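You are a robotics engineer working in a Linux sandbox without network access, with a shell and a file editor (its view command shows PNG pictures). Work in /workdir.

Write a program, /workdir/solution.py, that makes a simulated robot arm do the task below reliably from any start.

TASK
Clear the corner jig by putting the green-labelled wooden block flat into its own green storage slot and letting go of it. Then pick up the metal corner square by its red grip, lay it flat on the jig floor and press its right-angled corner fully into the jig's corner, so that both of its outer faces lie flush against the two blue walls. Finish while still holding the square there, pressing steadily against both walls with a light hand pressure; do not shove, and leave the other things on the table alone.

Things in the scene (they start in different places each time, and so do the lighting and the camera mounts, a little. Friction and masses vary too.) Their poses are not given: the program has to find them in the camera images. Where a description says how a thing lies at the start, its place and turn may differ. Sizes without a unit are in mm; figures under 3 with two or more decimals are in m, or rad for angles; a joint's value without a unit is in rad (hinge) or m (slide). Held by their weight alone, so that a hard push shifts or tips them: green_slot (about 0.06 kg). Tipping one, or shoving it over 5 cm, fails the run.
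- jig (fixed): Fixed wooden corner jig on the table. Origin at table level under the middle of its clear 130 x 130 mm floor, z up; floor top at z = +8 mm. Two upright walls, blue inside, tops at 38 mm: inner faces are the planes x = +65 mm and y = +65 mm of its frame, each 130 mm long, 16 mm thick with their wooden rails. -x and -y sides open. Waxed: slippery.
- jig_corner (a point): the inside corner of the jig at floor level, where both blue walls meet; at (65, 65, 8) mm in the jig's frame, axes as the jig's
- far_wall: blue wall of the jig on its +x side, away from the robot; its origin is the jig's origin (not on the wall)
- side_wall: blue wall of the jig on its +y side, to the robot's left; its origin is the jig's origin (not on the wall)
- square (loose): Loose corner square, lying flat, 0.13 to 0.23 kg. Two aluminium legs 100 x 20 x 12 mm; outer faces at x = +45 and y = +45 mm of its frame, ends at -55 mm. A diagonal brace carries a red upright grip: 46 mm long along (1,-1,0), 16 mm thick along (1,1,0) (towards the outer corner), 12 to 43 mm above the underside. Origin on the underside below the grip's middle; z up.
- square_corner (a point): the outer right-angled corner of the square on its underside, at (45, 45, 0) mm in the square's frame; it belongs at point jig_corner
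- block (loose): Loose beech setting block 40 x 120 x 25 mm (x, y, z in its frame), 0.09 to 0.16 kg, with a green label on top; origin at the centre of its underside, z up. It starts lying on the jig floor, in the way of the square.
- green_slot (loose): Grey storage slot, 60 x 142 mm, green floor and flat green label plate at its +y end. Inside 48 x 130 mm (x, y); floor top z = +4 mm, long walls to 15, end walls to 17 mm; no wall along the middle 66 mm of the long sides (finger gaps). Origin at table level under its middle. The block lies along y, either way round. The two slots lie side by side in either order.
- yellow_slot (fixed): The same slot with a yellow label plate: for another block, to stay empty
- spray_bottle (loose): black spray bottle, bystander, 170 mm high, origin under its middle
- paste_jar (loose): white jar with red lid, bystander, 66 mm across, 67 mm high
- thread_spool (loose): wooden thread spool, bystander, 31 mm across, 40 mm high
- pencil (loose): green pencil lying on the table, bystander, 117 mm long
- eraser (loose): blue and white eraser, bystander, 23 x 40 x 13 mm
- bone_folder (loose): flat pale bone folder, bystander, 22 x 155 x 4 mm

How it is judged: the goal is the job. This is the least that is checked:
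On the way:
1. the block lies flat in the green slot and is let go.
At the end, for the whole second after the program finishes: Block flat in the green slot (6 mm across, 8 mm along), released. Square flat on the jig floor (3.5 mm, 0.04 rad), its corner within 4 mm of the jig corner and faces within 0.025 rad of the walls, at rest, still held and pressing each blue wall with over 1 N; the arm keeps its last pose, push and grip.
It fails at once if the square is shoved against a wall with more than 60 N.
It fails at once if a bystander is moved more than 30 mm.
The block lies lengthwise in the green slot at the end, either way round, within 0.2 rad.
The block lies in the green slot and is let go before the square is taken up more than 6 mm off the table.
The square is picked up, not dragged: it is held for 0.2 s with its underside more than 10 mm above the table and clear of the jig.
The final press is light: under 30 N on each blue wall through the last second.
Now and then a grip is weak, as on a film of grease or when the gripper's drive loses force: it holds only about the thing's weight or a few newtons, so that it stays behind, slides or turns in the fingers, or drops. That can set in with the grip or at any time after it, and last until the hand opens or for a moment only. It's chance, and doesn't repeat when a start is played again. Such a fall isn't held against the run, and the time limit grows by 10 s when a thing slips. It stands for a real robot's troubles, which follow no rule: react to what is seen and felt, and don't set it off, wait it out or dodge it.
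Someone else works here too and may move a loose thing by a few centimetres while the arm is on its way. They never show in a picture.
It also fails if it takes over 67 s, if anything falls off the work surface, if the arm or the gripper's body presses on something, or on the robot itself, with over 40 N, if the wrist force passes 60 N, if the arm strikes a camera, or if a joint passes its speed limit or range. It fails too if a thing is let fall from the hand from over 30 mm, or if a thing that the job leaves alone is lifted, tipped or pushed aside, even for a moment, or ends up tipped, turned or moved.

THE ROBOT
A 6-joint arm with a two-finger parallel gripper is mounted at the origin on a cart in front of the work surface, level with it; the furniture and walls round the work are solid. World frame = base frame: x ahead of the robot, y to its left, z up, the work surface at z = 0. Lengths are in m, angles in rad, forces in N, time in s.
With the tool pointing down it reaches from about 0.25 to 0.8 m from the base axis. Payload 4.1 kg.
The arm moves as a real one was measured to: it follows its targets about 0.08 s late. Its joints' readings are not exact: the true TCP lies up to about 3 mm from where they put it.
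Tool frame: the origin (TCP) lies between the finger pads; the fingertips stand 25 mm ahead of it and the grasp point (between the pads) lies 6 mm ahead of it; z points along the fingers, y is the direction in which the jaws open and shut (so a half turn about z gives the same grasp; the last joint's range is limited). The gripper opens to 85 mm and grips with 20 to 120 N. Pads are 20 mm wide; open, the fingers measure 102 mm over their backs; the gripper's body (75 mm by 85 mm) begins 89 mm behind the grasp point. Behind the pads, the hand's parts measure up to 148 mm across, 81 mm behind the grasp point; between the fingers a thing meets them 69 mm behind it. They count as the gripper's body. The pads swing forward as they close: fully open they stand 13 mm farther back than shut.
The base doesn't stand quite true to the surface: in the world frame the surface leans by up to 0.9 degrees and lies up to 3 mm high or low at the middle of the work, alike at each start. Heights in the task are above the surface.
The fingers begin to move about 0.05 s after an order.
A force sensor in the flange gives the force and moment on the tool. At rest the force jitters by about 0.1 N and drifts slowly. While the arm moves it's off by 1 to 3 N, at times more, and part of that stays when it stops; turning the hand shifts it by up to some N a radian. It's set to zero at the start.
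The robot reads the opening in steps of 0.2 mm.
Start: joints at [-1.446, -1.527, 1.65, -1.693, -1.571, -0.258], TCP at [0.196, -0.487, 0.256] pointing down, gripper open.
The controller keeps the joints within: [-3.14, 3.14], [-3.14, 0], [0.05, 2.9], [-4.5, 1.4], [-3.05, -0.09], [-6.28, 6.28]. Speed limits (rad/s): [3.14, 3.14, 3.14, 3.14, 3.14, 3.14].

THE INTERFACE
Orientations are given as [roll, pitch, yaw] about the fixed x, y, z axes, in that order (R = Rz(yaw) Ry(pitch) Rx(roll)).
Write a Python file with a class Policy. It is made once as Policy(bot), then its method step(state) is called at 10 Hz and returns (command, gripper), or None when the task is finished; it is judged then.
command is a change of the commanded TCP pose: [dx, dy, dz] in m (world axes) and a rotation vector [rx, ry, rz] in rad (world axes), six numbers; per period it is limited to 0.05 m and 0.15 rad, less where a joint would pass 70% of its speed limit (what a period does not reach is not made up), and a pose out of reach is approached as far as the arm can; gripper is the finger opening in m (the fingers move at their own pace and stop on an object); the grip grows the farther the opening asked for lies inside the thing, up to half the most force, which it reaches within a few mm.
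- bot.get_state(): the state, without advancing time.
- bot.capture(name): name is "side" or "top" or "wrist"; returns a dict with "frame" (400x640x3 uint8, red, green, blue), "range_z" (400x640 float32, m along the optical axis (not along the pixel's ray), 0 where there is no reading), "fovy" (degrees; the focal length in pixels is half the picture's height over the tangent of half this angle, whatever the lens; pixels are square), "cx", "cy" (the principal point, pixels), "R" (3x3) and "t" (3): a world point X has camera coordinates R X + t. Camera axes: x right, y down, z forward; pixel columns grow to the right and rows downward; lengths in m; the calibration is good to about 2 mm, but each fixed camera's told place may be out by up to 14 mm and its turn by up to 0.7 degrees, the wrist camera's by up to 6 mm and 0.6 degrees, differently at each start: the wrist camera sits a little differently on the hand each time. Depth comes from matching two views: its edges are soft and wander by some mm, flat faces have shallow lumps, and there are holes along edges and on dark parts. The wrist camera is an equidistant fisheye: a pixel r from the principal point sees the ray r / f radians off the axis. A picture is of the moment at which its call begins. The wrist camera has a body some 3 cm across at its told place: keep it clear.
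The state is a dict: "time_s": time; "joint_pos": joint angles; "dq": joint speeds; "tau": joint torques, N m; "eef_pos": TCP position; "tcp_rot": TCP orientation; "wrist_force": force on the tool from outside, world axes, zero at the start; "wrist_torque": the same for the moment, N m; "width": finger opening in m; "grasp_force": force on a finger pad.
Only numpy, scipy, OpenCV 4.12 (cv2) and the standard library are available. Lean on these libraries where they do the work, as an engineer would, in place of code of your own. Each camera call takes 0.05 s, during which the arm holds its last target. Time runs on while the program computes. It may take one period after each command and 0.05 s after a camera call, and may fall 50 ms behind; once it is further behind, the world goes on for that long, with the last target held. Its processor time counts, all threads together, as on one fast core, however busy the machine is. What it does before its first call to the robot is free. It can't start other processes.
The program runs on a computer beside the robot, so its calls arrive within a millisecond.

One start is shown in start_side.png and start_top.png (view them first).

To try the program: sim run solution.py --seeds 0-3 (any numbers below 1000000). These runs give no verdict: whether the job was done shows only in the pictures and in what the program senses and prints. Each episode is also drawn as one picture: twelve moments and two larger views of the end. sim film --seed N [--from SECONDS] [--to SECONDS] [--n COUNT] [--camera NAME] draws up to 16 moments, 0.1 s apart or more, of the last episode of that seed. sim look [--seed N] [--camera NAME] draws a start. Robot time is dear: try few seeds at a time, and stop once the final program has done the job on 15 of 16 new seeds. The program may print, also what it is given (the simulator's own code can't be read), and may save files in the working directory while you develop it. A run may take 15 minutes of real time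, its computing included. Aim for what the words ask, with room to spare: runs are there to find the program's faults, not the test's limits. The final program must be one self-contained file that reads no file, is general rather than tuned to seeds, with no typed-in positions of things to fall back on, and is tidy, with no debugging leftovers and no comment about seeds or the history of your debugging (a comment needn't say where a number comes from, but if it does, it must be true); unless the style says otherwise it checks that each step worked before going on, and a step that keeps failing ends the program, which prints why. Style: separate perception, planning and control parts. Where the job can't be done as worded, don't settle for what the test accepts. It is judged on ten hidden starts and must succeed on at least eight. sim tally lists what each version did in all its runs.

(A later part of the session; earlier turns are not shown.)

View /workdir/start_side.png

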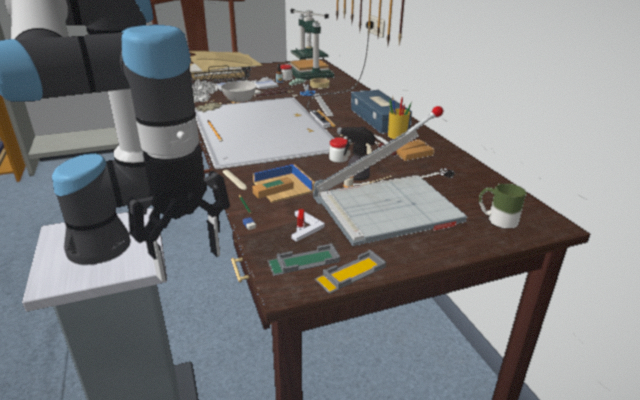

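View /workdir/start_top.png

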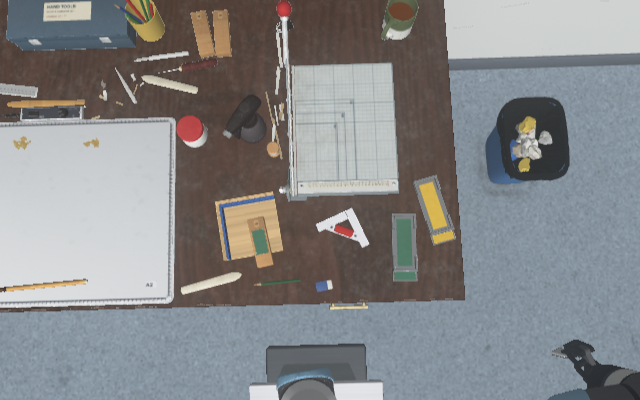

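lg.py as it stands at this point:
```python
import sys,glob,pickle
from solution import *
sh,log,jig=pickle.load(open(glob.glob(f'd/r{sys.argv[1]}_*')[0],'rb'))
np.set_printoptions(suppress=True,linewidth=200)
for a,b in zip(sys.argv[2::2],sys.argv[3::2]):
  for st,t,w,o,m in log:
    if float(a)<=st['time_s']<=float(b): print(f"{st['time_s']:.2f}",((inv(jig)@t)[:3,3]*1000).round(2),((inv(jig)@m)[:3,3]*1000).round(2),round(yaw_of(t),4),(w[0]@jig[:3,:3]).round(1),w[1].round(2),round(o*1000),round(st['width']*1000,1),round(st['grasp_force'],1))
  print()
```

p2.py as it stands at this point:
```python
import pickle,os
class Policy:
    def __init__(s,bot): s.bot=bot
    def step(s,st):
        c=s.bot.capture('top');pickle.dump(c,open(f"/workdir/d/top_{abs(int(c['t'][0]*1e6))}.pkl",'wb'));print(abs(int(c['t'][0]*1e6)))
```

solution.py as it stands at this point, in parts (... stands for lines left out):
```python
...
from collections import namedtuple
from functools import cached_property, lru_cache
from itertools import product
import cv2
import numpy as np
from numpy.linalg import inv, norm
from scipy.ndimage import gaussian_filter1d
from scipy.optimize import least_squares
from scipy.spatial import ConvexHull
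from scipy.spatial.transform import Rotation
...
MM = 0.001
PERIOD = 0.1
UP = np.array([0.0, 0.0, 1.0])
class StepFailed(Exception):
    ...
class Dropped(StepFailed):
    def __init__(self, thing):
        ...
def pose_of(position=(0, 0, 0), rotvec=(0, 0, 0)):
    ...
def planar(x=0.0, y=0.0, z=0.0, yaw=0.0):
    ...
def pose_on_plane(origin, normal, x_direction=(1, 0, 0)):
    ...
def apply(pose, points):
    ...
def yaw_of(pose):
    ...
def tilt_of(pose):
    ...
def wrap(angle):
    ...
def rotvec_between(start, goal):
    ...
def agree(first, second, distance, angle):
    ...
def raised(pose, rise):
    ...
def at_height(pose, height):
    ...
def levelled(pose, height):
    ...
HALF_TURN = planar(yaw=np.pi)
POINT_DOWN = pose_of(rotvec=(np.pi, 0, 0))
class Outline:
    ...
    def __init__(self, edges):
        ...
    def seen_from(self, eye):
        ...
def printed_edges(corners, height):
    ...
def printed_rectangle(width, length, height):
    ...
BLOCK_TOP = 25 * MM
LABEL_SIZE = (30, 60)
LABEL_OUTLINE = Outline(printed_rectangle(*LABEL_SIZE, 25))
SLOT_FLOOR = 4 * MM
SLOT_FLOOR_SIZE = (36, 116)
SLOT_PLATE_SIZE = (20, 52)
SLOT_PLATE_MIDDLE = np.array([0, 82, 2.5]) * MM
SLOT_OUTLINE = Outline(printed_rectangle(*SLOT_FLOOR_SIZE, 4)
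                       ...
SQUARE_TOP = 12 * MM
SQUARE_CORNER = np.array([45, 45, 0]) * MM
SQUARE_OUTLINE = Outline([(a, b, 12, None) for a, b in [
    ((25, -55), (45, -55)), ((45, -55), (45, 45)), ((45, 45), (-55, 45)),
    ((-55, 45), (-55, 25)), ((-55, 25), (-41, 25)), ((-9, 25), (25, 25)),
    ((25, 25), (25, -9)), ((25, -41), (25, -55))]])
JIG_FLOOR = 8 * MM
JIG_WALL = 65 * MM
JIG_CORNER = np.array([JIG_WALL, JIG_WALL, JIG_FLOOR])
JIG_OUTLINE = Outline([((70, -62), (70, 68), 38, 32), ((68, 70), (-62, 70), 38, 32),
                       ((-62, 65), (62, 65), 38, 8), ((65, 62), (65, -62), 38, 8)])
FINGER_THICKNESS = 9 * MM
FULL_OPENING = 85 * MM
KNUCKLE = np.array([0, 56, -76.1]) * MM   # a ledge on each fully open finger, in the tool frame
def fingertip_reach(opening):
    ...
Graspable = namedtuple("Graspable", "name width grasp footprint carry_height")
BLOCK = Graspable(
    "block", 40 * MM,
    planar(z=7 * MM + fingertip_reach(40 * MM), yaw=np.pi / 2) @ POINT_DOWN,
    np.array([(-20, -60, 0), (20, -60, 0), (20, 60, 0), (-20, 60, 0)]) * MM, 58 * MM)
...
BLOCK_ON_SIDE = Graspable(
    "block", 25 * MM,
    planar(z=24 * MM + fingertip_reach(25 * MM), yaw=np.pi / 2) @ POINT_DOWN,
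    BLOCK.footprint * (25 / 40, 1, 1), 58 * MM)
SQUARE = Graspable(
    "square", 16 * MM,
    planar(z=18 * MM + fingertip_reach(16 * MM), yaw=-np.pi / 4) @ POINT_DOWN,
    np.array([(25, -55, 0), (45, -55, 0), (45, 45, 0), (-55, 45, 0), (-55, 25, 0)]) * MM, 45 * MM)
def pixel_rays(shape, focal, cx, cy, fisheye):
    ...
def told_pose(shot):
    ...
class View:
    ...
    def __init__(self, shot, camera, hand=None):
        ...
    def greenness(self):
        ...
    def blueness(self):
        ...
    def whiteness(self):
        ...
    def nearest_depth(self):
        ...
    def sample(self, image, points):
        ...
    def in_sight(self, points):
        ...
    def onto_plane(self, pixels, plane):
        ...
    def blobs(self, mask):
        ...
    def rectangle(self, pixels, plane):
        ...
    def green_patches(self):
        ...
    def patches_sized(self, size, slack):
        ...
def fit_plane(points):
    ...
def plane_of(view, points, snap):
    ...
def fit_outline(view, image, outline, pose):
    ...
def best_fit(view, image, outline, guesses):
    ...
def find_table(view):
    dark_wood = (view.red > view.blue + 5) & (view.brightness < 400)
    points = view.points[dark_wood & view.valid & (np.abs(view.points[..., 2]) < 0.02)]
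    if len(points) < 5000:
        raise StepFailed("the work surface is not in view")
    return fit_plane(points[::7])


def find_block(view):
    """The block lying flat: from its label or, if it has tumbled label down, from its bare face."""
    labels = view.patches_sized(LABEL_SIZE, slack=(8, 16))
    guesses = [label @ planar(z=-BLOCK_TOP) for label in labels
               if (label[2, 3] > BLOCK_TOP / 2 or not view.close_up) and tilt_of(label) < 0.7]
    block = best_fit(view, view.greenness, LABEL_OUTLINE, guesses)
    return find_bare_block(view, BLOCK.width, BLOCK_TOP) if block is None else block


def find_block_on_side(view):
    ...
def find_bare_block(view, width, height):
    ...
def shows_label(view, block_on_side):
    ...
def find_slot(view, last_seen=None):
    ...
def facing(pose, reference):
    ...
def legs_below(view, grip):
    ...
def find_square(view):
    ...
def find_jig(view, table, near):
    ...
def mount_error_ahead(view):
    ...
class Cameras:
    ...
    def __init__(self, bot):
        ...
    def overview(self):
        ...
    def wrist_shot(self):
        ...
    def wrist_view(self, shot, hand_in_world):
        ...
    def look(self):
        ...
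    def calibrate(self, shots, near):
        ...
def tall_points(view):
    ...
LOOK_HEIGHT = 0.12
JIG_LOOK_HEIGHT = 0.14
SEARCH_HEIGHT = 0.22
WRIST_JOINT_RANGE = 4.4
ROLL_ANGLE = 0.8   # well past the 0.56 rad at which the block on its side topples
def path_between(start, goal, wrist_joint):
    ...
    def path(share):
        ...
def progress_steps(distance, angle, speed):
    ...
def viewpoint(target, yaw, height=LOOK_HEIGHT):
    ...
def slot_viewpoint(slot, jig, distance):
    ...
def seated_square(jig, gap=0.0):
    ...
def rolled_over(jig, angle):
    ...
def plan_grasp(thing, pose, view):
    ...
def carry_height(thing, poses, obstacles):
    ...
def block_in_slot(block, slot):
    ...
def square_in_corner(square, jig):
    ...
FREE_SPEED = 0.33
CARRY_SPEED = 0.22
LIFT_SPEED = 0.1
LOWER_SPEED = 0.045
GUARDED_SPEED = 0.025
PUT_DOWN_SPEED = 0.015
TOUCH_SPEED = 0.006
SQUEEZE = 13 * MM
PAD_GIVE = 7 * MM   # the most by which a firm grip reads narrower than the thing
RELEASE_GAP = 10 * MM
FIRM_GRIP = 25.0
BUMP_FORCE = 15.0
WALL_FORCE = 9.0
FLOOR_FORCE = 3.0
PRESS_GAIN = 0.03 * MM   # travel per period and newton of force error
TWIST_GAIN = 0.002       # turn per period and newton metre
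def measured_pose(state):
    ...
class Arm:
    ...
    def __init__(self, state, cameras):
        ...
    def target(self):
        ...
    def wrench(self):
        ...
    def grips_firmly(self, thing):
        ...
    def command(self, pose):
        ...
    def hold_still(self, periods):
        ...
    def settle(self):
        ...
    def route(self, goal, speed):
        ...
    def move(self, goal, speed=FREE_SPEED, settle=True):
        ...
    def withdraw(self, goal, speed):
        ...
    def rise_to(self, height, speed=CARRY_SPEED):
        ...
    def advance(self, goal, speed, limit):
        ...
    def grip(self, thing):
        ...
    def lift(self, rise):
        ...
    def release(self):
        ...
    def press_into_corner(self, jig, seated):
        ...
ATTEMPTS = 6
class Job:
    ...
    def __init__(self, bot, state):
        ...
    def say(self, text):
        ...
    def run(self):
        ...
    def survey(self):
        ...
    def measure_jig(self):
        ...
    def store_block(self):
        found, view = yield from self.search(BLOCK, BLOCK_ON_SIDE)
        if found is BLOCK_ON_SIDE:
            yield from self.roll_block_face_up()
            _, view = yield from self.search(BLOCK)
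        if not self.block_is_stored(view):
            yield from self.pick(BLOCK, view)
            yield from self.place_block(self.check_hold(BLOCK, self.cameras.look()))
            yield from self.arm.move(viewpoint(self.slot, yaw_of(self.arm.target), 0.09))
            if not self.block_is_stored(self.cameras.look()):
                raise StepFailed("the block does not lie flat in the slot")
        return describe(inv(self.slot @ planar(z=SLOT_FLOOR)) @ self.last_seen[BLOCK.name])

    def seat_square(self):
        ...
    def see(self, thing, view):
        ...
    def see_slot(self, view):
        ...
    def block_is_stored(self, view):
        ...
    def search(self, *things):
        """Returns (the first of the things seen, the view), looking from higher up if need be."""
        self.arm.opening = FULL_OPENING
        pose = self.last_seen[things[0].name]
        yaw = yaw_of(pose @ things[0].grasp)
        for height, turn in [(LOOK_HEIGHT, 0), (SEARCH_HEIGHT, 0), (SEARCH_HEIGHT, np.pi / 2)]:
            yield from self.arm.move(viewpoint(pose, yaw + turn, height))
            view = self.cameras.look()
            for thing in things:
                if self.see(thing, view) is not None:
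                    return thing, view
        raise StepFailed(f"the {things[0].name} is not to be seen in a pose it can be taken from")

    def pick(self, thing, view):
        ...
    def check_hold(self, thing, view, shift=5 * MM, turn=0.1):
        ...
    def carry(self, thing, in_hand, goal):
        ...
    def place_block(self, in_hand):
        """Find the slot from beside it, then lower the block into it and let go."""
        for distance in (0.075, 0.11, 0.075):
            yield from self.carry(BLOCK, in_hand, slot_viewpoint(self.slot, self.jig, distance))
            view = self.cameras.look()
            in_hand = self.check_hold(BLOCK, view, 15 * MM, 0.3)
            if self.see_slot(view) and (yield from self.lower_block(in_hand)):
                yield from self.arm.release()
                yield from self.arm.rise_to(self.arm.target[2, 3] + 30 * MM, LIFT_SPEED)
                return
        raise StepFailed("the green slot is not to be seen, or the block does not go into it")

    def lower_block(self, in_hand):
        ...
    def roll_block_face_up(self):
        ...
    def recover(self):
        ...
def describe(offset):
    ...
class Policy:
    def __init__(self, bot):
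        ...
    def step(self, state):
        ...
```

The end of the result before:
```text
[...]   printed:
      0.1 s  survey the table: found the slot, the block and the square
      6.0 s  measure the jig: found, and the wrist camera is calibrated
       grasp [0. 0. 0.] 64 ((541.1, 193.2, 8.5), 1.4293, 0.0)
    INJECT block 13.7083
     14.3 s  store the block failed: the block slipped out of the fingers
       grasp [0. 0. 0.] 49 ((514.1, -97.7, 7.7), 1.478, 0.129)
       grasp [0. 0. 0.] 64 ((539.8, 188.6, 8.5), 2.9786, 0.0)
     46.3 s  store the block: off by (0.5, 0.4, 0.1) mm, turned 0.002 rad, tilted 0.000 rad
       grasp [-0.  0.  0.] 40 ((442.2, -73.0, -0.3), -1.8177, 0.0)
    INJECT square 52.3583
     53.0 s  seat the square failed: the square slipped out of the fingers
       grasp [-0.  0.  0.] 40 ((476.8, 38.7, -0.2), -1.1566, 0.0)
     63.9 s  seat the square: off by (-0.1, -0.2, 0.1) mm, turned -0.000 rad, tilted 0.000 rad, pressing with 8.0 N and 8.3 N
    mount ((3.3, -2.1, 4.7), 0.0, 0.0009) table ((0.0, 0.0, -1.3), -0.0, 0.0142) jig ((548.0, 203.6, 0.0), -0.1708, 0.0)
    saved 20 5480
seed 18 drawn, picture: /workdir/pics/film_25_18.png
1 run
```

```bash
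cd /workdir; sim film --seed 18 --from 20 --to 35 --n 16 --camera side; python3 lg.py 20 14 36 | awk 'NR%6==0' | cut -c1-150
```

View /workdir/pics/film_25_18.png

```text
picture: /workdir/pics/part_0_18.png
14.51 [  12.29 -379.59  115.  ] [  12.36 -379.6   115.09] 3.0618 [ 4.2  1.2 -0.3] [-0.    0.01  0.13] 50 47.9 0.0
15.11 [  38.08 -387.28  120.  ] [  37.48 -387.19  120.02] 3.0618 [4.6 0.5 0.7] [-0.1  -0.12  0.12] 85 84.6 0.0
15.76 [  36.43 -267.79  184.29] [  37.29 -312.32  160.27] 3.0618 [ 5.3  0.4 -1.4] [-0.01 -0.01  0.13] 85 85.0 0.0
16.36 [  35.5  -201.41  220.  ] [  35.57 -201.56  219.99] 3.0618 [ 4.3  1.  -0. ] [ 0.05 -0.    0.11] 85 85.0 0.0
17.01 [  42.17 -294.96  135.  ] [  40.25 -263.53  163.53] 3.049 [4.  1.7 0.5] [-0.04 -0.02  0.14] 85 85.0 0.0
17.66 [  32.62 -305.27  101.14] [  41.98 -310.7   117.7 ] 3.0497 [4.4 0.7 0.9] [-0.06 -0.03  0.14] 49 79.1 0.0
18.31 [  28.57 -303.17   91.34] [  28.9  -303.19   93.85] 3.0499 [4.1 0.9 0.1] [-0.08 -0.23  0.13] 49 49.0 0.0
18.91 [  26.66 -303.     77.3 ] [  27.19 -303.06   81.22] 3.0459 [4.1 0.9 0. ] [-0.08 -0.23  0.14] 49 49.0 0.0
19.51 [  24.76 -302.83   63.26] [  25.3  -302.87   67.19] 3.042 [4.4 1.2 0. ] [-0.07 -0.23  0.13] 49 49.0 0.0
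20.11 [  23.65 -302.74   55.07] [  23.67 -302.72   55.45] 3.0396 [4.5 1.1 0.6] [-0.08 -0.24  0.13] 49 49.0 0.0
20.71 [  23.65 -302.74   61.37] [  23.65 -302.75   55.91] 3.0396 [ 3.9  1.2 -1.3] [-0.06 -0.25  0.12] 12 20.9 60.1
21.31 [  23.65 -302.74  103.37] [  23.66 -302.74   94.77] 3.0396 [ 3.8  1.4 -0.9] [-0.05 -0.26  0.13] 12 20.9 60.1
21.91 [  23.64 -300.68  119.35] [  23.57 -302.71  114.49] 3.0727 [ 3.9  1.1 -1.9] [-0.05 -0.27  0.11] 12 20.9 60.1
22.51 [  23.47 -257.52  119.8 ] [  23.47 -271.28  119.51] -2.5156 [ 2.7  1.5 -0.8] [ 0.1  -0.26  0.06] 12 20.9 59.9
23.11 [  23.27 -208.2   120.31] [  23.27 -221.92  120.05] -1.717 [ 1.2  1.1 -2.5] [ 0.28 -0.13 -0.  ] 12 20.9 60.0
23.71 [  23.08 -158.87  120.83] [  23.06 -172.61  120.56] -0.9138 [ 0.2 -1.5 -0.8] [ 0.32  0.07 -0.03] 12 20.9 60.0
24.31 [  22.88 -109.54  121.34] [  22.84 -123.29  121.06] -0.1146 [-0.4 -3.4 -0.6] [0.22 0.21 0.04] 12 20.9 60.0
24.91 [ 22.68 -60.22 121.86] [ 22.66 -74.01 121.59] 0.6765 [ 2.4 -3.1 -1.4] [0.06 0.2  0.1 ] 12 20.9 60.0
25.51 [ 22.51 -17.06 122.31] [ 22.5  -25.44 122.09] 1.3671 [ 3.9 -3.1 -0.8] [-0.01  0.05  0.17] 12 20.9 60.0
26.11 [ 18.92 -15.   116.98] [ 21.62 -15.06 120.7 ] 1.4 [ 4.1 -3.2 -0.7] [-0.04  0.01  0.17] 12 20.9 60.0
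26.71 [  4.62 -15.    95.61] [  8.66 -14.95 101.32] 1.4 [ 4.7 -2.9 -0.3] [0.03 0.56 0.18] 12 20.9 60.0
27.31 [ -9.68 -15.    74.23] [ -5.57 -14.9   79.9 ] 1.4 [ 5.5 -3.3  0.5] [0.07 1.08 0.19] 12 20.9 60.0
27.91 [-15.63 -15.    65.32] [-15.79 -15.02  64.95] 1.4 [ 5.9 -2.5  1. ] [0.11 1.44 0.18] 12 20.9 60.1
28.51 [-15.63 -15.    57.07] [-15.73 -15.02  59.38] 1.4 [ 5.6 -2.6  1. ] [0.11 1.4  0.17] 12 20.9 60.1
29.11 [-15.63 -15.    50.32] [-15.75 -15.01  50.66] 1.4 [ 5.6 -2.7  1.2] [0.11 1.41 0.16] 12 20.9 60.1
29.71 [-23.61 -15.    58.06] [-18.89 -15.05  53.33] 1.4 [ 5.7 -2.5  2. ] [0.08 1.19 0.17] 35 35.0 0.1
30.31 [-41.94 -15.    75.87] [-37.41 -15.    71.45] 1.4 [ 5.6 -2.7  1.5] [0.08 1.14 0.17] 35 35.0 0.0
30.91 [-44.33 -15.   114.77] [-44.3  -14.98  97.13] 1.4 [ 6.  -3.5  2.2] [0.07 1.14 0.17] 35 35.0 0.0
31.51 [-11.18 -29.58 120.  ] [-26.41 -22.06 118.78] 1.4 [ 4.7 -2.3  1.2] [0.1  0.88 0.19] 85 84.6 0.0
32.11 [ 12.5 -40.  120. ] [ 12.63 -39.94 119.9 ] 1.4 [ 4.8 -2.7 -0. ] [-0.05 -0.05  0.16] 85 85.0 0.0
32.76 [  9.11 -35.54 120.  ] [ 10.19 -37.05 119.9 ] 0.8124 [ 3.5 -2.8  0.3] [-0.03  0.01  0.15] 64 63.9 0.0
33.36 [  4.59 -29.59 120.  ] [  5.66 -31.08 119.89] 0.0289 [ 1.9 -3.9 -0. ] [-0.03  0.01  0.08] 64 63.9 0.0
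33.96 [  0.07 -23.64 120.  ] [  1.18 -25.14 119.95] -0.7545 [ 0.3 -1.9  0.1] [-0.02  0.01  0.02] 64 63.9 0.0
34.56 [ -4.45 -17.68 120.  ] [ -3.38 -19.19 119.9 ] -1.5379 [ 0.5 -0.1 -0.3] [-0.02  0.   -0.01] 64 63.9 0.0
35.16 [ -5.58 -16.2   93.48] [ -5.57 -15.96 111.04] -1.7338 [0.9 0.8 0.4] [-0.02 -0.02  0.  ] 64 63.9 0.0
35.81 [ -5.58 -16.21  75.8 ] [ -5.74 -16.05  77.29] -1.7338 [0.7 1.1 0.6] [-0.02 -0.01  0.01] 64 63.9 0.0
```

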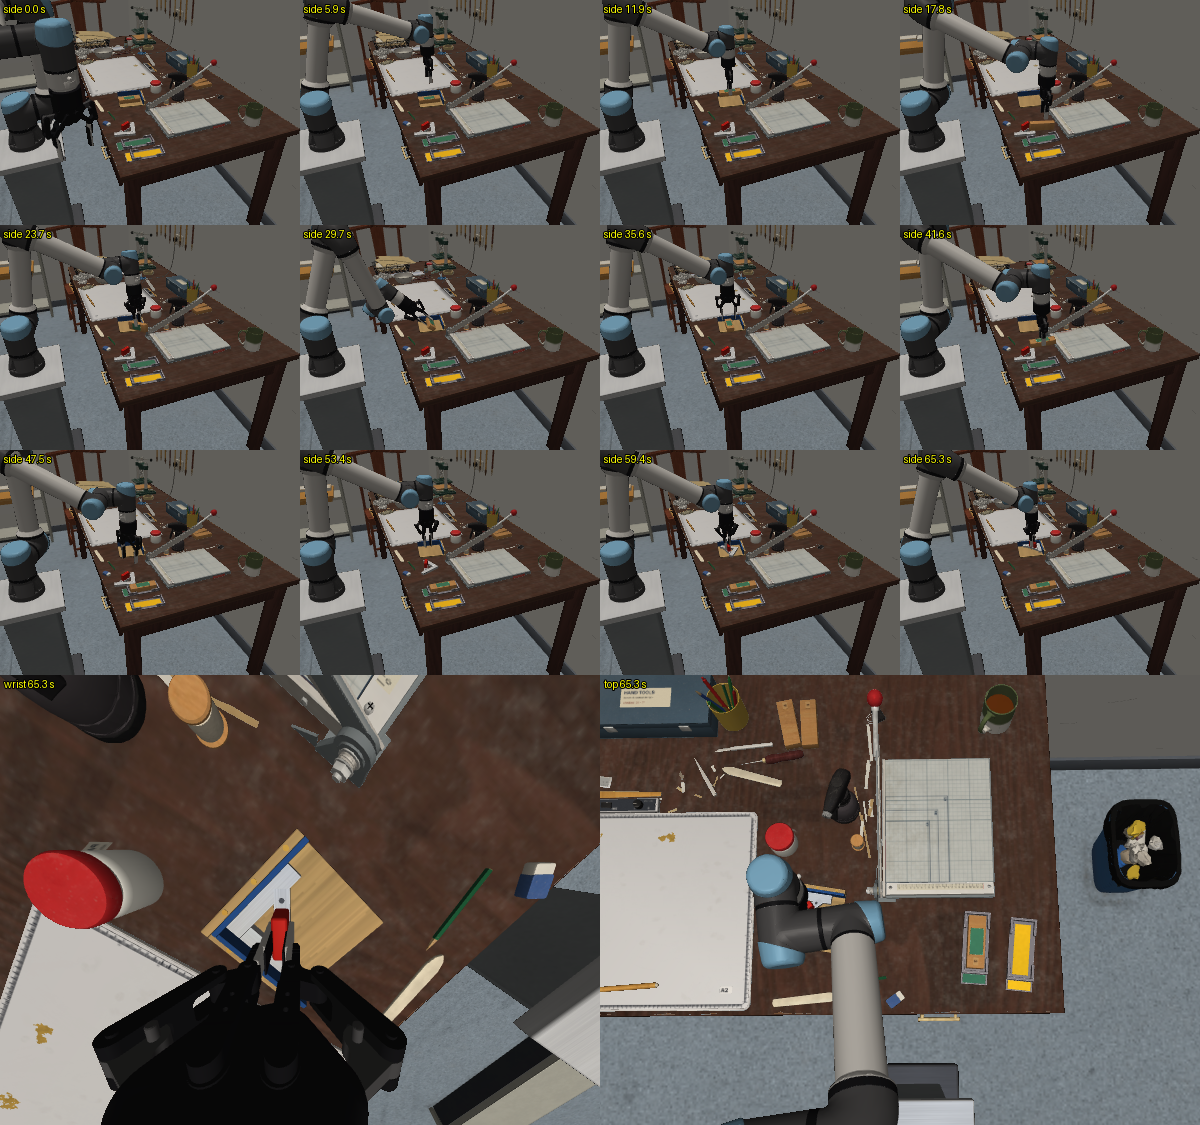

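```bash
cd /workdir; python3 - <<'E'
s=open('solution.py').read()
def rep(a,b):
    global s
    assert s.count(a)==1,(a,s.count(a));s=s.replace(a,b)
rep('''def find_block(view):
    """The block lying flat: from its label or, if it has tumbled label down, from its bare face."""
''','''def find_labelled_block(view):
''')
rep('''    block = best_fit(view, view.greenness, LABEL_OUTLINE, guesses)
''','''    return best_fit(view, view.greenness, LABEL_OUTLINE, guesses)


def find_block(view):
    """The block lying flat: from its label or, if it has tumbled label down, from its bare face."""
    block = find_labelled_block(view)
''')
rep('''            if not self.block_is_stored(self.cameras.look()):
                raise StepFailed("the block does not lie flat in the slot")
        return describe(inv(self.slot @ planar(z=SLOT_FLOOR)) @ self.last_seen[BLOCK.name])
''','''            view = self.cameras.look()
            if not self.block_is_stored(view):
                raise StepFailed("the block does not lie flat in the slot")
        offset = inv(self.slot @ planar(z=SLOT_FLOOR)) @ self.last_seen[BLOCK.name]
        return f"{describe(offset)}, label {'down' if find_labelled_block(view) is None else 'up'}"
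''')
open('solution.py','w').write(s)
E
sim run p2.py --seeds 100-129 | tail -1; cat > off4.py <<'E'
import glob,pickle
from solution import *
def f(p): return None if p is None else (tuple((p[:3,3]*1000).round().astype(int).tolist()),round(float(yaw_of(p)),2))
o=[]
for fn in glob.glob('d/top_*'):
    c=pickle.load(open(fn,'rb'));v=View(c,told_pose(c));b,s,q=find_block(v),find_slot(v),find_square(v)
    sm=lambda p,x:[int(v.sample(i,np.array([[apply(p,np.array(x))]])).item()) for i in(v.red,v.green,v.blue)] if p is not None else None
    print(f(b),f(s),f(q),sm(q,[0,0,.043]),sm(q,[.035,.035,.012]),sm(b,[0,0,.025]))
E
python3 off4.py; sed -n '/^# ---.* planning/,$p' solution.py
```

```text
30 run
((495, 110, 3), 1.85) ((492, -235, -5), 1.64) ((464, -96, -8), -2.77) [231, 73, 69] [211, 213, 215] [75, 122, 97]
((513, 178, 7), 1.48) ((507, -269, -13), 1.59) ((466, -49, -8), 0.79) [229, 97, 92] [203, 202, 207] [81, 122, 98]
((529, 190, 23), 1.59) ((454, -224, 8), 1.5) ((500, -11, 9), -1.41) [233, 93, 87] [194, 207, 208] [82, 122, 100]
((555, 151, 9), 1.94) ((549, -300, -5), 1.53) ((500, 1, -2), 1.05) [232, 74, 69] [205, 213, 215] [80, 133, 107]
((609, 170, 6), 1.79) ((514, -298, -14), 1.53) ((472, -29, -9), 0.61) [237, 87, 83] [217, 220, 221] [81, 131, 106]
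((626, 156, 14), 1.71) ((576, -313, 0), 1.56) ((526, -55, 1), -2.86) [229, 76, 71] [219, 219, 228] [86, 142, 114]
((562, 145, 7), 1.82) ((493, -339, -4), 1.63) ((451, -108, -4), 1.12) [213, 59, 55] [192, 198, 206] [73, 122, 94]
((447, 106, 12), 1.28) ((435, -322, -4), 1.57) ((402, -77, -2), -0.41) [233, 96, 90] [204, 210, 211] [87, 126, 104]
((526, 147, 17), 1.67) ((517, -327, 4), 1.65) ((495, -35, 5), -1.27) [236, 94, 87] [196, 206, 213] [75, 118, 98]
((492, 140, 11), 1.51) ((567, -320, 2), 1.62) ((520, -64, 1), 2.02) [236, 87, 81] [214, 216, 220] [77, 126, 102]
((547, 173, 8), 1.68) ((472, -272, -5), 1.52) ((498, -59, -5), 0.48) [226, 70, 66] [217, 225, 225] [72, 122, 100]
((577, 142, 7), 1.42) ((442, -327, -8), 1.49) ((494, -34, -6), 1.07) [226, 65, 61] [207, 213, 217] [74, 120, 101]
((594, 132, 11), 1.6) ((465, -235, 1), 1.55) ((527, -67, 3), 2.27) [233, 93, 88] [197, 202, 214] [88, 129, 106]
((574, 168, 15), 1.22) ((480, -216, 2), 1.55) ((479, -109, 3), 3.12) [238, 101, 96] [222, 222, 224] [83, 132, 111]
((557, 206, 22), 1.29) ((451, -306, 0), 1.57) ((428, -44, 4), -1.29) [232, 68, 63] [195, 202, 207] [70, 114, 94]
((584, 200, 8), 1.76) ((480, -194, -7), 1.53) ((513, -73, -4), 1.83) [235, 95, 89] [205, 213, 214] [89, 137, 113]
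((510, 169, 17), 1.46) ((495, -298, 2), 1.62) ((480, -34, 5), 2.46) [208, 59, 56] [214, 218, 224] [89, 151, 117]
((595, 159, 24), 1.56) ((469, -208, 6), 1.65) ((492, -42, 9), -0.55) [220, 87, 82] [234, 238, 240] [98, 151, 121]
((535, 153, 18), 1.68) ((570, -316, 6), 1.62) ((475, -58, 5), 1.07) [221, 75, 70] [194, 198, 205] [71, 116, 95]
((534, 142, 2), 1.58) ((458, -239, -9), 1.54) ((480, -63, -10), -2.54) [238, 98, 92] [218, 218, 224] [76, 121, 100]
((514, 133, 9), 1.58) ((567, -323, 0), 1.58) ((495, -18, -1), -0.35) [219, 74, 71] [230, 233, 234] [87, 133, 109]
((496, 154, 7), 1.59) ((441, -176, -5), 1.59) ((469, -33, -6), 1.5) [215, 84, 80] [196, 197, 205] [90, 119, 99]
((564, 168, 11), 1.61) ((441, -195, 1), 1.58) ((527, -71, 0), 2.35) [238, 78, 73] [205, 211, 214] [76, 124, 102]
((588, 163, 19), 1.38) ((462, -167, 5), 1.6) ((502, -21, 4), -1.51) [233, 71, 66] [223, 227, 229] [94, 153, 123]
((574, 180, 9), 1.56) ((491, -221, -3), 1.57) ((510, -31, -2), -1.31) [235, 78, 73] [216, 217, 218] [80, 130, 107]
((469, 153, 21), 1.69) ((459, -309, 5), 1.55) ((465, -50, 6), -2.23) [232, 78, 73] [241, 244, 244] [86, 139, 114]
((583, 206, 12), 1.56) ((539, -271, -7), 1.56) ((458, -24, -2), -1.19) [238, 114, 106] [199, 207, 208] [73, 118, 96]
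((535, 157, 13), 1.33) ((488, -162, 1), 1.64) ((494, -22, 2), -2.45) [233, 101, 95] [200, 199, 204] [88, 131, 110]
((513, 162, 23), 1.86) ((492, -207, 8), 1.54) ((473, -66, 9), 3.08) [236, 85, 80] [198, 207, 206] [79, 119, 95]
((534, 167, 4), 1.39) ((544, -300, -13), 1.57) ((489, -63, -10), -3.12) [223, 77, 72] [230, 232, 236] [89, 149, 119]
((463, 172, 6), 1.63) ((467, -215, -7), 1.6) ((441, -93, -8), -1.61) [215, 62, 57] [214, 217, 212] [73, 119, 92]
# ------------------------------------------------------------------------------ planning

LOOK_HEIGHT = 0.12
JIG_LOOK_HEIGHT = 0.14
SEARCH_HEIGHT = 0.22
WRIST_JOINT_RANGE = 4.4
ROLL_ANGLE = 0.8   # well past the 0.56 rad at which the block on its side topples


def path_between(start, goal, wrist_joint):
    """A straight hand path as (function of 0..1, angle turned) that keeps the last joint in range."""
    turn = wrap(yaw_of(goal) - yaw_of(start))
    if abs(wrist_joint - turn) > WRIST_JOINT_RANGE and abs(turn) > 0.7:
        turn -= np.copysign(2 * np.pi, turn)
    lean = rotvec_between(planar(yaw=turn) @ start, goal)

    def path(share):
        pose = pose_of(rotvec=share * lean) @ planar(yaw=share * turn) @ start
        pose[:3, 3] = (1 - share) * start[:3, 3] + share * goal[:3, 3]
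        return pose

    return path, np.hypot(turn, norm(lean))


def progress_steps(distance, angle, speed):
    """Shares of a path to reach in successive periods, with a smoothed start and stop."""
    cruise = max(1, int(np.ceil(max(distance / speed, angle / 1.35) / PERIOD)))
    ramp = 4 if distance > 0.04 or angle > 0.2 else 2
    rates = np.convolve(np.ones(cruise), np.ones(ramp))
    return np.cumsum(rates) / rates.sum()


def viewpoint(target, yaw, height=LOOK_HEIGHT):
    """A hand pose from which the wrist camera sees the target clear of the fingers."""
    return planar(target[0, 3], target[1, 3], height, yaw) @ POINT_DOWN @ planar(-0.025, -0.01)


def slot_viewpoint(slot, jig, distance):
    """A pose for the carried block on the jig's side of the slot, which leaves the slot in view."""
    side = apply(inv(slot), jig[:3, 3])[0]
    return slot @ planar(np.copysign(distance, side), -0.02)


def seated_square(jig, gap=0.0):
    """The square's pose on the jig floor, `gap` away from both walls."""
    return jig @ planar(*(JIG_CORNER - SQUARE_CORNER - (gap, gap, 0)))


def rolled_over(jig, angle):
    """The block on its side, label towards the far wall, tipped back over its lower edge."""
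    edge = jig @ pose_of((10 * MM, -15 * MM, JIG_FLOOR), (0, -angle, 0))
    return edge @ planar(BLOCK_ON_SIDE.width / 2)


def plan_grasp(thing, pose, view):
    """(TCP pose in the thing's frame, opening) with room for the fingers, nearest to the ideal."""
    points = apply(inv(pose @ thing.grasp), view.points[view.valid])
    points = points[np.all(np.abs(points) < 0.06, axis=1)]
    along, across = points[:, 0], np.abs(points[:, 1]) - thing.width / 2
    above_tips = fingertip_reach(thing.width) - points[:, 2]
    options = []
    for lift, slide, gap in product((0, 5, 9), (0, -12, 12), (12, 8, 5)):
        in_the_way = ((np.abs(along - slide * MM) < 13 * MM)
                      & (across > 5 * MM) & (across < (gap + 2) * MM + FINGER_THICKNESS)
                      & (above_tips > (lift - 2) * MM) & (above_tips < 40 * MM))
        options.append((in_the_way.sum() // 15, len(options), lift, slide, gap))
    _, _, lift, slide, gap = min(options)
    return thing.grasp @ planar(slide * MM, 0, -lift * MM), thing.width + 2 * gap * MM


def carry_height(thing, poses, obstacles):
    """The underside height at which the thing clears the obstacles in all these poses."""
    height = thing.carry_height
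    for pose in poses:
        sides = ConvexHull(apply(pose, thing.footprint)[:, :2]).equations
        near = np.all(obstacles[:, :2] @ sides[:, :2].T + sides[:, 2] < 12 * MM, axis=1)
        if near.any():
            height = max(height, obstacles[near, 2].max() + 12 * MM)
    return height


def block_in_slot(block, slot):
    offset = inv(slot) @ facing(block, slot)
    return (np.all(np.abs(offset[:3, 3] - (0, 0, SLOT_FLOOR)) < np.array([5, 6.5, 3]) * MM)
            and abs(yaw_of(offset)) < 0.1 and tilt_of(offset) < 0.06)


def square_in_corner(square, jig):
    offset = inv(jig) @ square
    gap = JIG_CORNER - apply(offset, SQUARE_CORNER)
    return (norm(gap[:2]) < 2.5 * MM and abs(gap[2]) < 2.5 * MM
            and abs(yaw_of(offset)) < 0.018 and tilt_of(offset) < 0.025)


# ------------------------------------------------------------------------------ control

FREE_SPEED = 0.33
CARRY_SPEED = 0.22
LIFT_SPEED = 0.1
LOWER_SPEED = 0.045
GUARDED_SPEED = 0.025
PUT_DOWN_SPEED = 0.015
TOUCH_SPEED = 0.006
SQUEEZE = 13 * MM
PAD_GIVE = 7 * MM   # the most by which a firm grip reads narrower than the thing
RELEASE_GAP = 10 * MM
FIRM_GRIP = 25.0
BUMP_FORCE = 15.0
WALL_FORCE = 9.0
FLOOR_FORCE = 3.0
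PRESS_GAIN = 0.03 * MM   # travel per period and newton of force error
TWIST_GAIN = 0.002       # turn per period and newton metre


def measured_pose(state):
    return pose_of(state["eef_pos"], Rotation.from_euler("xyz", state["tcp_rot"]).as_rotvec())


class Arm:
    """Turns hand poses in the table frame into commands and watches force and grip meanwhile."""

    def __init__(self, state, cameras):
        self.state = state
        self.cameras = cameras
        self.target_in_world = measured_pose(state)
        self.opening = FULL_OPENING
        self.closed_on = None   # what the fingers were told to close on
        self.held = None        # the same, once and for as long as it is gripped

    @property
    def target(self):
        return inv(self.cameras.table_in_world) @ self.target_in_world

    @property
    def wrench(self):
        """Force and moment on the tool in table axes, as two rows."""
        in_world = np.array([self.state["wrist_force"], self.state["wrist_torque"]])
        return in_world @ self.cameras.table_in_world[:3, :3]

    def grips_firmly(self, thing):
        return (-PAD_GIVE < self.state["width"] - thing.width < 3 * MM
                and self.state["grasp_force"] > FIRM_GRIP)

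    def command(self, pose):
        """Send one period's target."""
        goal = self.cameras.table_in_world @ pose
        change = np.concatenate([goal[:3, 3] - self.target_in_world[:3, 3],
                                 rotvec_between(self.target_in_world, goal)])
        self.target_in_world = pose_of(goal[:3, 3], Rotation.from_matrix(goal[:3, :3]).as_rotvec())
        yield change, self.opening
        if self.held and self.state["width"] < self.held.width - PAD_GIVE:
            thing, self.held = self.held, None
            yield from self.command(raised(self.target, 15 * MM))
            raise Dropped(thing)

    def hold_still(self, periods):
        for _ in range(periods):
            yield from self.command(self.target)

    def settle(self):
        """Wait for the arm to stop, and resume from where it is if it fell short."""
        yield from self.hold_still(2)
        for _ in range(5):
            if np.abs(self.state["dq"]).max() < 0.01:
                break
            yield from self.hold_still(1)
        if not agree(measured_pose(self.state), self.target_in_world, 3 * MM, 0.01):
            self.target_in_world = measured_pose(self.state)

    def route(self, goal, speed):
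        start = self.target
        path, angle = path_between(start, goal, self.state["joint_pos"][5])
        return [path(share) for share in progress_steps(norm((goal - start)[:3, 3]), angle, speed)]

    def move(self, goal, speed=FREE_SPEED, settle=True):
        """Move through free space; a sudden change in force backs the arm off."""
        trail = [(self.target, self.wrench[0])] * 3
        for pose in self.route(goal, speed):
            yield from self.command(pose)
            if norm(self.wrench[0] - trail[-2][1]) > BUMP_FORCE:
                yield from self.command(trail[-2][0])
                raise StepFailed("the hand bumped into something")
            trail.append((pose, self.wrench[0]))
        if settle:
            yield from self.settle()

    def withdraw(self, goal, speed):
        """Move out of a contact, where a change in force is no bump."""
        for pose in self.route(goal, speed):
            yield from self.command(pose)

    def rise_to(self, height, speed=CARRY_SPEED):
        if self.target[2, 3] < height - MM:
            yield from self.withdraw(at_height(self.target, height), speed)

    def advance(self, goal, speed, limit):
        """Go down towards the goal until the upward force grows by `limit`; True if it did."""
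        unloaded = self.wrench[0, 2]
        trail = [self.target] * 2
        for pose in self.route(goal, speed) + [goal]:
            yield from self.command(pose)
            if self.wrench[0, 2] - unloaded > limit:
                yield from self.command(trail[-2 if speed > TOUCH_SPEED else -1])
                return True
            trail.append(pose)
        return False

    def grip(self, thing):
        self.opening, self.closed_on = thing.width - SQUEEZE, thing
        for _ in range(10):
            yield from self.hold_still(1)
            if self.grips_firmly(thing):
                self.held = thing
                yield from self.hold_still(1)
                return
        raise StepFailed(f"no firm grip on the {thing.name}")

    def lift(self, rise):
        for pose in self.route(raised(self.target, rise), LIFT_SPEED):
            yield from self.command(pose)
            if not self.grips_firmly(self.held):
                raise StepFailed(f"the grip on the {self.held.name} went weak")
        yield from self.settle()

    def release(self):
        self.opening = self.closed_on.width + RELEASE_GAP
        self.closed_on = self.held = None
        for _ in range(10):
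            yield from self.hold_still(1)
            if self.state["width"] > self.opening - 2 * MM:
                return
        raise StepFailed("the fingers do not open")

    def press_into_corner(self, jig, seated):
        """Comply with floor and walls until all three carry their light load steadily.

        `seated` is the hand pose at which contact is expected. The hand must start out of
        contact, since the force sensor is zeroed here. Returns the push towards each wall.
        """
        axes = jig[:3, :3]
        wanted = np.array([-WALL_FORCE, -WALL_FORCE, FLOOR_FORCE])
        zero = self.wrench
        steady = 0
        for _ in range(70):
            force, moment = (self.wrench - zero) @ axes
            error = force - wanted
            beyond = (self.target - seated)[:3, 3] @ axes
            if not self.grips_firmly(self.held):
                raise StepFailed("the grip on the square went weak")
            if np.abs(force).max() > 25 or beyond[:2].max() > 8 * MM:
                raise StepFailed("the square does not meet the walls as expected")
            steady = steady + 1 if np.abs(error[:2]).max() < 2.0 else 0
            if steady >= 6:
                return -force[:2]
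            step = np.clip(error * PRESS_GAIN, -0.3 * MM, 0.3 * MM)
            if beyond[2] < -2 * MM:
                step[2] = max(step[2], 0.0)
            twist = np.clip(TWIST_GAIN * moment[2], -0.001, 0.001)
            pose = self.target @ planar(yaw=-twist)
            pose[:3, 3] += axes @ step
            yield from self.command(pose)
        raise StepFailed("the press does not settle")


# ------------------------------------------------------------------------------ the job

ATTEMPTS = 6


class Job:
    """The steps of the task, each checked and retried."""

    def __init__(self, bot, state):
        self.cameras = Cameras(bot)
        self.arm = Arm(state, self.cameras)
        self.last_seen = {}
        self.slot = self.jig = self.obstacles = None
        self.grasp = None        # the planned TCP pose in the held thing's frame
        self.rest_pose = None    # a clear place to put the held thing down if a step fails

    def say(self, text):
        print(f"{self.arm.state['time_s']:5.1f} s  {text}")

    def run(self):
        for name, step in [("survey the table", self.survey),
                           ("measure the jig", self.measure_jig),
                           ("store the block", self.store_block),
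                           ("seat the square", self.seat_square)]:
            for attempt in range(ATTEMPTS):
                try:
                    if attempt:
                        yield from self.recover()
                    outcome = yield from step()
                    self.say(f"{name}: {outcome}")
                    break
                except StepFailed as failure:
                    self.say(f"{name} failed: {failure}")
                    if isinstance(failure, Dropped):
                        self.last_seen[failure.thing.name] = self.arm.target @ inv(self.grasp)
            else:
                self.say(f"giving up: could not {name} in {ATTEMPTS} attempts")
                return

    def survey(self):
        yield from self.arm.hold_still(1)
        view = self.cameras.overview()
        if not self.see_slot(view):
            raise StepFailed("the top camera does not see the green slot")
        for thing in (BLOCK, SQUARE):
            if self.see(thing, view) is None:
                raise StepFailed(f"the top camera does not see the {thing.name}")
        return "found the slot, the block and the square"

    def measure_jig(self):
        """Look at the jig, which the block lies in, from two opposite sides."""
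        block, yaw = self.last_seen[BLOCK.name], yaw_of(self.slot @ BLOCK.grasp)
        yield from self.arm.move(viewpoint(block, yaw + np.pi, JIG_LOOK_HEIGHT))
        first = self.cameras.wrist_shot()
        view = self.cameras.wrist_view(*first)
        rough = find_jig(view, find_table(view), block)
        yield from self.arm.move(viewpoint(rough @ planar(-0.02, 0.035), yaw, JIG_LOOK_HEIGHT))
        self.jig, self.obstacles = self.cameras.calibrate([first, self.cameras.wrist_shot()], rough)
        return "found, and the wrist camera is calibrated"

    def store_block(self):
        found, view = yield from self.search(BLOCK, BLOCK_ON_SIDE)
        if found is BLOCK_ON_SIDE:
            yield from self.roll_block_face_up()
            _, view = yield from self.search(BLOCK)
        if not self.block_is_stored(view):
            yield from self.pick(BLOCK, view)
            yield from self.place_block(self.check_hold(BLOCK, self.cameras.look()))
            yield from self.arm.move(viewpoint(self.slot, yaw_of(self.arm.target), 0.09))
            view = self.cameras.look()
            if not self.block_is_stored(view):
                raise StepFailed("the block does not lie flat in the slot")
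        offset = inv(self.slot @ planar(z=SLOT_FLOOR)) @ self.last_seen[BLOCK.name]
        return f"{describe(offset)}, label {'down' if find_labelled_block(view) is None else 'up'}"

    def seat_square(self):
        arm = self.arm
        _, view = yield from self.search(SQUARE)
        yield from self.pick(SQUARE, view)
        in_hand = self.check_hold(SQUARE, self.cameras.look())
        yield from self.carry(SQUARE, in_hand, seated_square(self.jig, gap=20 * MM))
        self.rest_pose = seated_square(self.jig, gap=15 * MM)
        for gap, clearance, speed in [(8, 8, LOWER_SPEED), (2.5, 1.5, GUARDED_SPEED)]:
            in_hand = self.check_hold(SQUARE, self.cameras.look())
            goal = raised(seated_square(self.jig, gap * MM), clearance * MM)
            yield from arm.move(goal @ inv(in_hand), speed)
        forces = yield from arm.press_into_corner(self.jig, seated_square(self.jig) @ inv(in_hand))
        square = self.see(SQUARE, self.cameras.look())
        if square is None or not square_in_corner(square, self.jig):
            raise StepFailed("the square does not sit flush in the corner")
        return (f"{describe(inv(seated_square(self.jig)) @ square)}, "
                f"pressing with {forces[0]:.1f} N and {forces[1]:.1f} N")

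    def see(self, thing, view):
        """The thing's pose in this view, or None. The block's y axis points like the slot's."""
        if thing is SQUARE:
            pose = find_square(view)
        else:
            pose = find_block(view) if thing is BLOCK else find_block_on_side(view)
            pose = None if pose is None else facing(pose, self.slot)
        if pose is not None:
            self.last_seen[thing.name] = pose
        return pose

    def see_slot(self, view):
        slot = find_slot(view, self.slot)
        if slot is not None:
            self.slot = slot
        return slot is not None

    def block_is_stored(self, view):
        slot_seen, block = self.see_slot(view), self.see(BLOCK, view)
        return slot_seen and block is not None and block_in_slot(block, self.slot)

    def search(self, *things):
        """Returns (the first of the things seen, the view), looking from higher up if need be."""
        self.arm.opening = FULL_OPENING
        pose = self.last_seen[things[0].name]
        yaw = yaw_of(pose @ things[0].grasp)
        for height, turn in [(LOOK_HEIGHT, 0), (SEARCH_HEIGHT, 0), (SEARCH_HEIGHT, np.pi / 2)]:
            yield from self.arm.move(viewpoint(pose, yaw + turn, height))
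            view = self.cameras.look()
            for thing in things:
                if self.see(thing, view) is not None:
                    return thing, view
        raise StepFailed(f"the {things[0].name} is not to be seen in a pose it can be taken from")

    def pick(self, thing, view):
        """Grip and lift the thing just seen in this view."""
        arm = self.arm
        expected = self.last_seen[thing.name]
        if tilt_of(expected) > 0.7:
            raise StepFailed(f"the {thing.name} lies too steeply to be gripped")
        self.grasp, arm.opening = plan_grasp(thing, expected, view)
        above = expected @ self.grasp @ planar(z=-40 * MM)
        if not agree(levelled(above, 0), levelled(arm.target, 0), 0.05, 0.4):
            yield from arm.move(at_height(above, max(LOOK_HEIGHT, above[2, 3])), settle=False)
        yield from arm.move(above, CARRY_SPEED)
        pose = self.see(thing, self.cameras.look())
        if pose is not None and thing is not SQUARE:
            pose = facing(pose, expected)
        if pose is None or not agree(pose, expected, 5 * MM, 0.12):
            raise StepFailed(f"the {thing.name} has been moved")
        if (yield from arm.advance(pose @ self.grasp, GUARDED_SPEED, limit=6.0)):
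            raise StepFailed(f"the fingers were stopped on the way down to the {thing.name}")
        self.rest_pose = pose
        yield from arm.grip(thing)
        yield from arm.lift(max(thing.carry_height - pose[2, 3], 30 * MM))

    def check_hold(self, thing, view, shift=5 * MM, turn=0.1):
        """The thing's pose in the hand, provided it has not slipped further than allowed."""
        pose = self.see(thing, view)
        if pose is None:
            raise StepFailed(f"the {thing.name} is not to be seen in the hand")
        in_hand = inv(view.hand) @ pose
        if thing is BLOCK:
            in_hand = facing(in_hand, inv(self.grasp))
        if not agree(in_hand, inv(self.grasp), shift, turn):
            raise StepFailed(f"the {thing.name} has slipped in the fingers")
        return in_hand

    def carry(self, thing, in_hand, goal):
        """Take the held thing to a place above the goal, no higher than the obstacles demand."""
        poses = [hand @ in_hand for hand in self.arm.route(goal @ inv(in_hand), CARRY_SPEED)]
        above = at_height(goal, carry_height(thing, poses, self.obstacles)) @ inv(in_hand)
        yield from self.arm.rise_to(above[2, 3] - 3 * MM)
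        yield from self.arm.move(above, CARRY_SPEED)

    def place_block(self, in_hand):
        """Find the slot from beside it, then lower the block into it and let go."""
        for distance in (0.075, 0.11, 0.075):
            yield from self.carry(BLOCK, in_hand, slot_viewpoint(self.slot, self.jig, distance))
            view = self.cameras.look()
            in_hand = self.check_hold(BLOCK, view, 15 * MM, 0.3)
            if self.see_slot(view) and (yield from self.lower_block(in_hand)):
                yield from self.arm.release()
                yield from self.arm.rise_to(self.arm.target[2, 3] + 30 * MM, LIFT_SPEED)
                return
        raise StepFailed("the green slot is not to be seen, or the block does not go into it")

    def lower_block(self, in_hand):
        """Line the block up just above the slot and set it down; True if it reached the floor."""
        arm = self.arm
        for _ in range(4):
            expected = self.slot @ planar(z=SLOT_FLOOR) @ inv(in_hand)
            yield from arm.move(at_height(expected, arm.target[2, 3]), CARRY_SPEED, settle=False)
            yield from arm.move(raised(expected, 30 * MM), LOWER_SPEED)
            view = self.cameras.look()
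            in_hand = self.check_hold(BLOCK, view, 15 * MM, 0.3)
            if not self.see_slot(view):
                return False
            seated = self.slot @ planar(z=SLOT_FLOOR) @ inv(in_hand)
            if agree(seated, expected, 2.5 * MM, 0.04):
                if not (yield from arm.advance(raised(seated, 2.5 * MM), GUARDED_SPEED, limit=5.0)):
                    yield from arm.advance(raised(seated, -1.5 * MM), TOUCH_SPEED, limit=2.0)
                    return True
            yield from arm.rise_to(seated[2, 3] + 30 * MM)
        return False

    def roll_block_face_up(self):
        """Tip a block that fell on its side past its balance point, on the empty jig floor."""
        arm = self.arm
        pose = self.last_seen[BLOCK.name]
        for labelled in (pose, pose @ HALF_TURN):
            beside = viewpoint(labelled @ planar(0.11), yaw_of(arm.target), SEARCH_HEIGHT)
            yield from arm.move(beside)
            if shows_label(self.cameras.look(), labelled):
                break
        else:
            raise StepFailed("the block lies on its side and its label is not to be seen")
        _, view = yield from self.search(BLOCK_ON_SIDE)
        yield from self.pick(BLOCK_ON_SIDE, view)
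        in_hand = facing(inv(self.grasp), inv(arm.target) @ labelled)
        yield from self.carry(BLOCK_ON_SIDE, in_hand, rolled_over(self.jig, 0))
        self.rest_pose = rolled_over(self.jig, 0) @ inv(in_hand) @ inv(self.grasp)
        tipped = rolled_over(self.jig, ROLL_ANGLE) @ inv(in_hand)
        yield from arm.move(raised(tipped, 15 * MM), LOWER_SPEED)
        yield from arm.advance(tipped, PUT_DOWN_SPEED, limit=4.0)
        yield from arm.release()
        yield from arm.withdraw(arm.target @ planar(z=-40 * MM), LOWER_SPEED)
        yield from arm.rise_to(LOOK_HEIGHT)
        self.last_seen[BLOCK.name] = self.rest_pose

    def recover(self):
        """Put down whatever is still held on a spot known to be clear, and lift the open hand."""
        arm, thing = self.arm, self.arm.held
        if thing:
            down = self.rest_pose @ self.grasp
            if norm((arm.target - down)[:2, 3]) > 30 * MM:
                yield from arm.rise_to(LOOK_HEIGHT)
                yield from arm.move(at_height(down, arm.target[2, 3]), CARRY_SPEED, settle=False)
            height = np.clip(arm.target[2, 3], down[2, 3] + 2 * MM, down[2, 3] + 50 * MM)
            yield from arm.withdraw(at_height(down, height), LOWER_SPEED)
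            yield from arm.settle()
            if (yield from arm.advance(down, PUT_DOWN_SPEED, limit=4.0)):
                # A thing that has turned in the fingers lands on one end: ease it level.
                yield from arm.advance(down, TOUCH_SPEED, limit=10.0)
            yield from arm.release()
            self.last_seen[thing.name] = self.rest_pose
        elif arm.closed_on:
            yield from arm.release()
        yield from arm.rise_to(LOOK_HEIGHT)


def describe(offset):
    x, y, z = offset[:3, 3] / MM
    return (f"off by ({x:.1f}, {y:.1f}, {z:.1f}) mm, turned {yaw_of(offset):.3f} rad, "
            f"tilted {tilt_of(offset):.3f} rad")


class Policy:
    def __init__(self, bot):
        self.job = Job(bot, bot.get_state())
        self.commands = self.job.run()

    def step(self, state):
        self.job.arm.state = state
        return next(self.commands, None)
```

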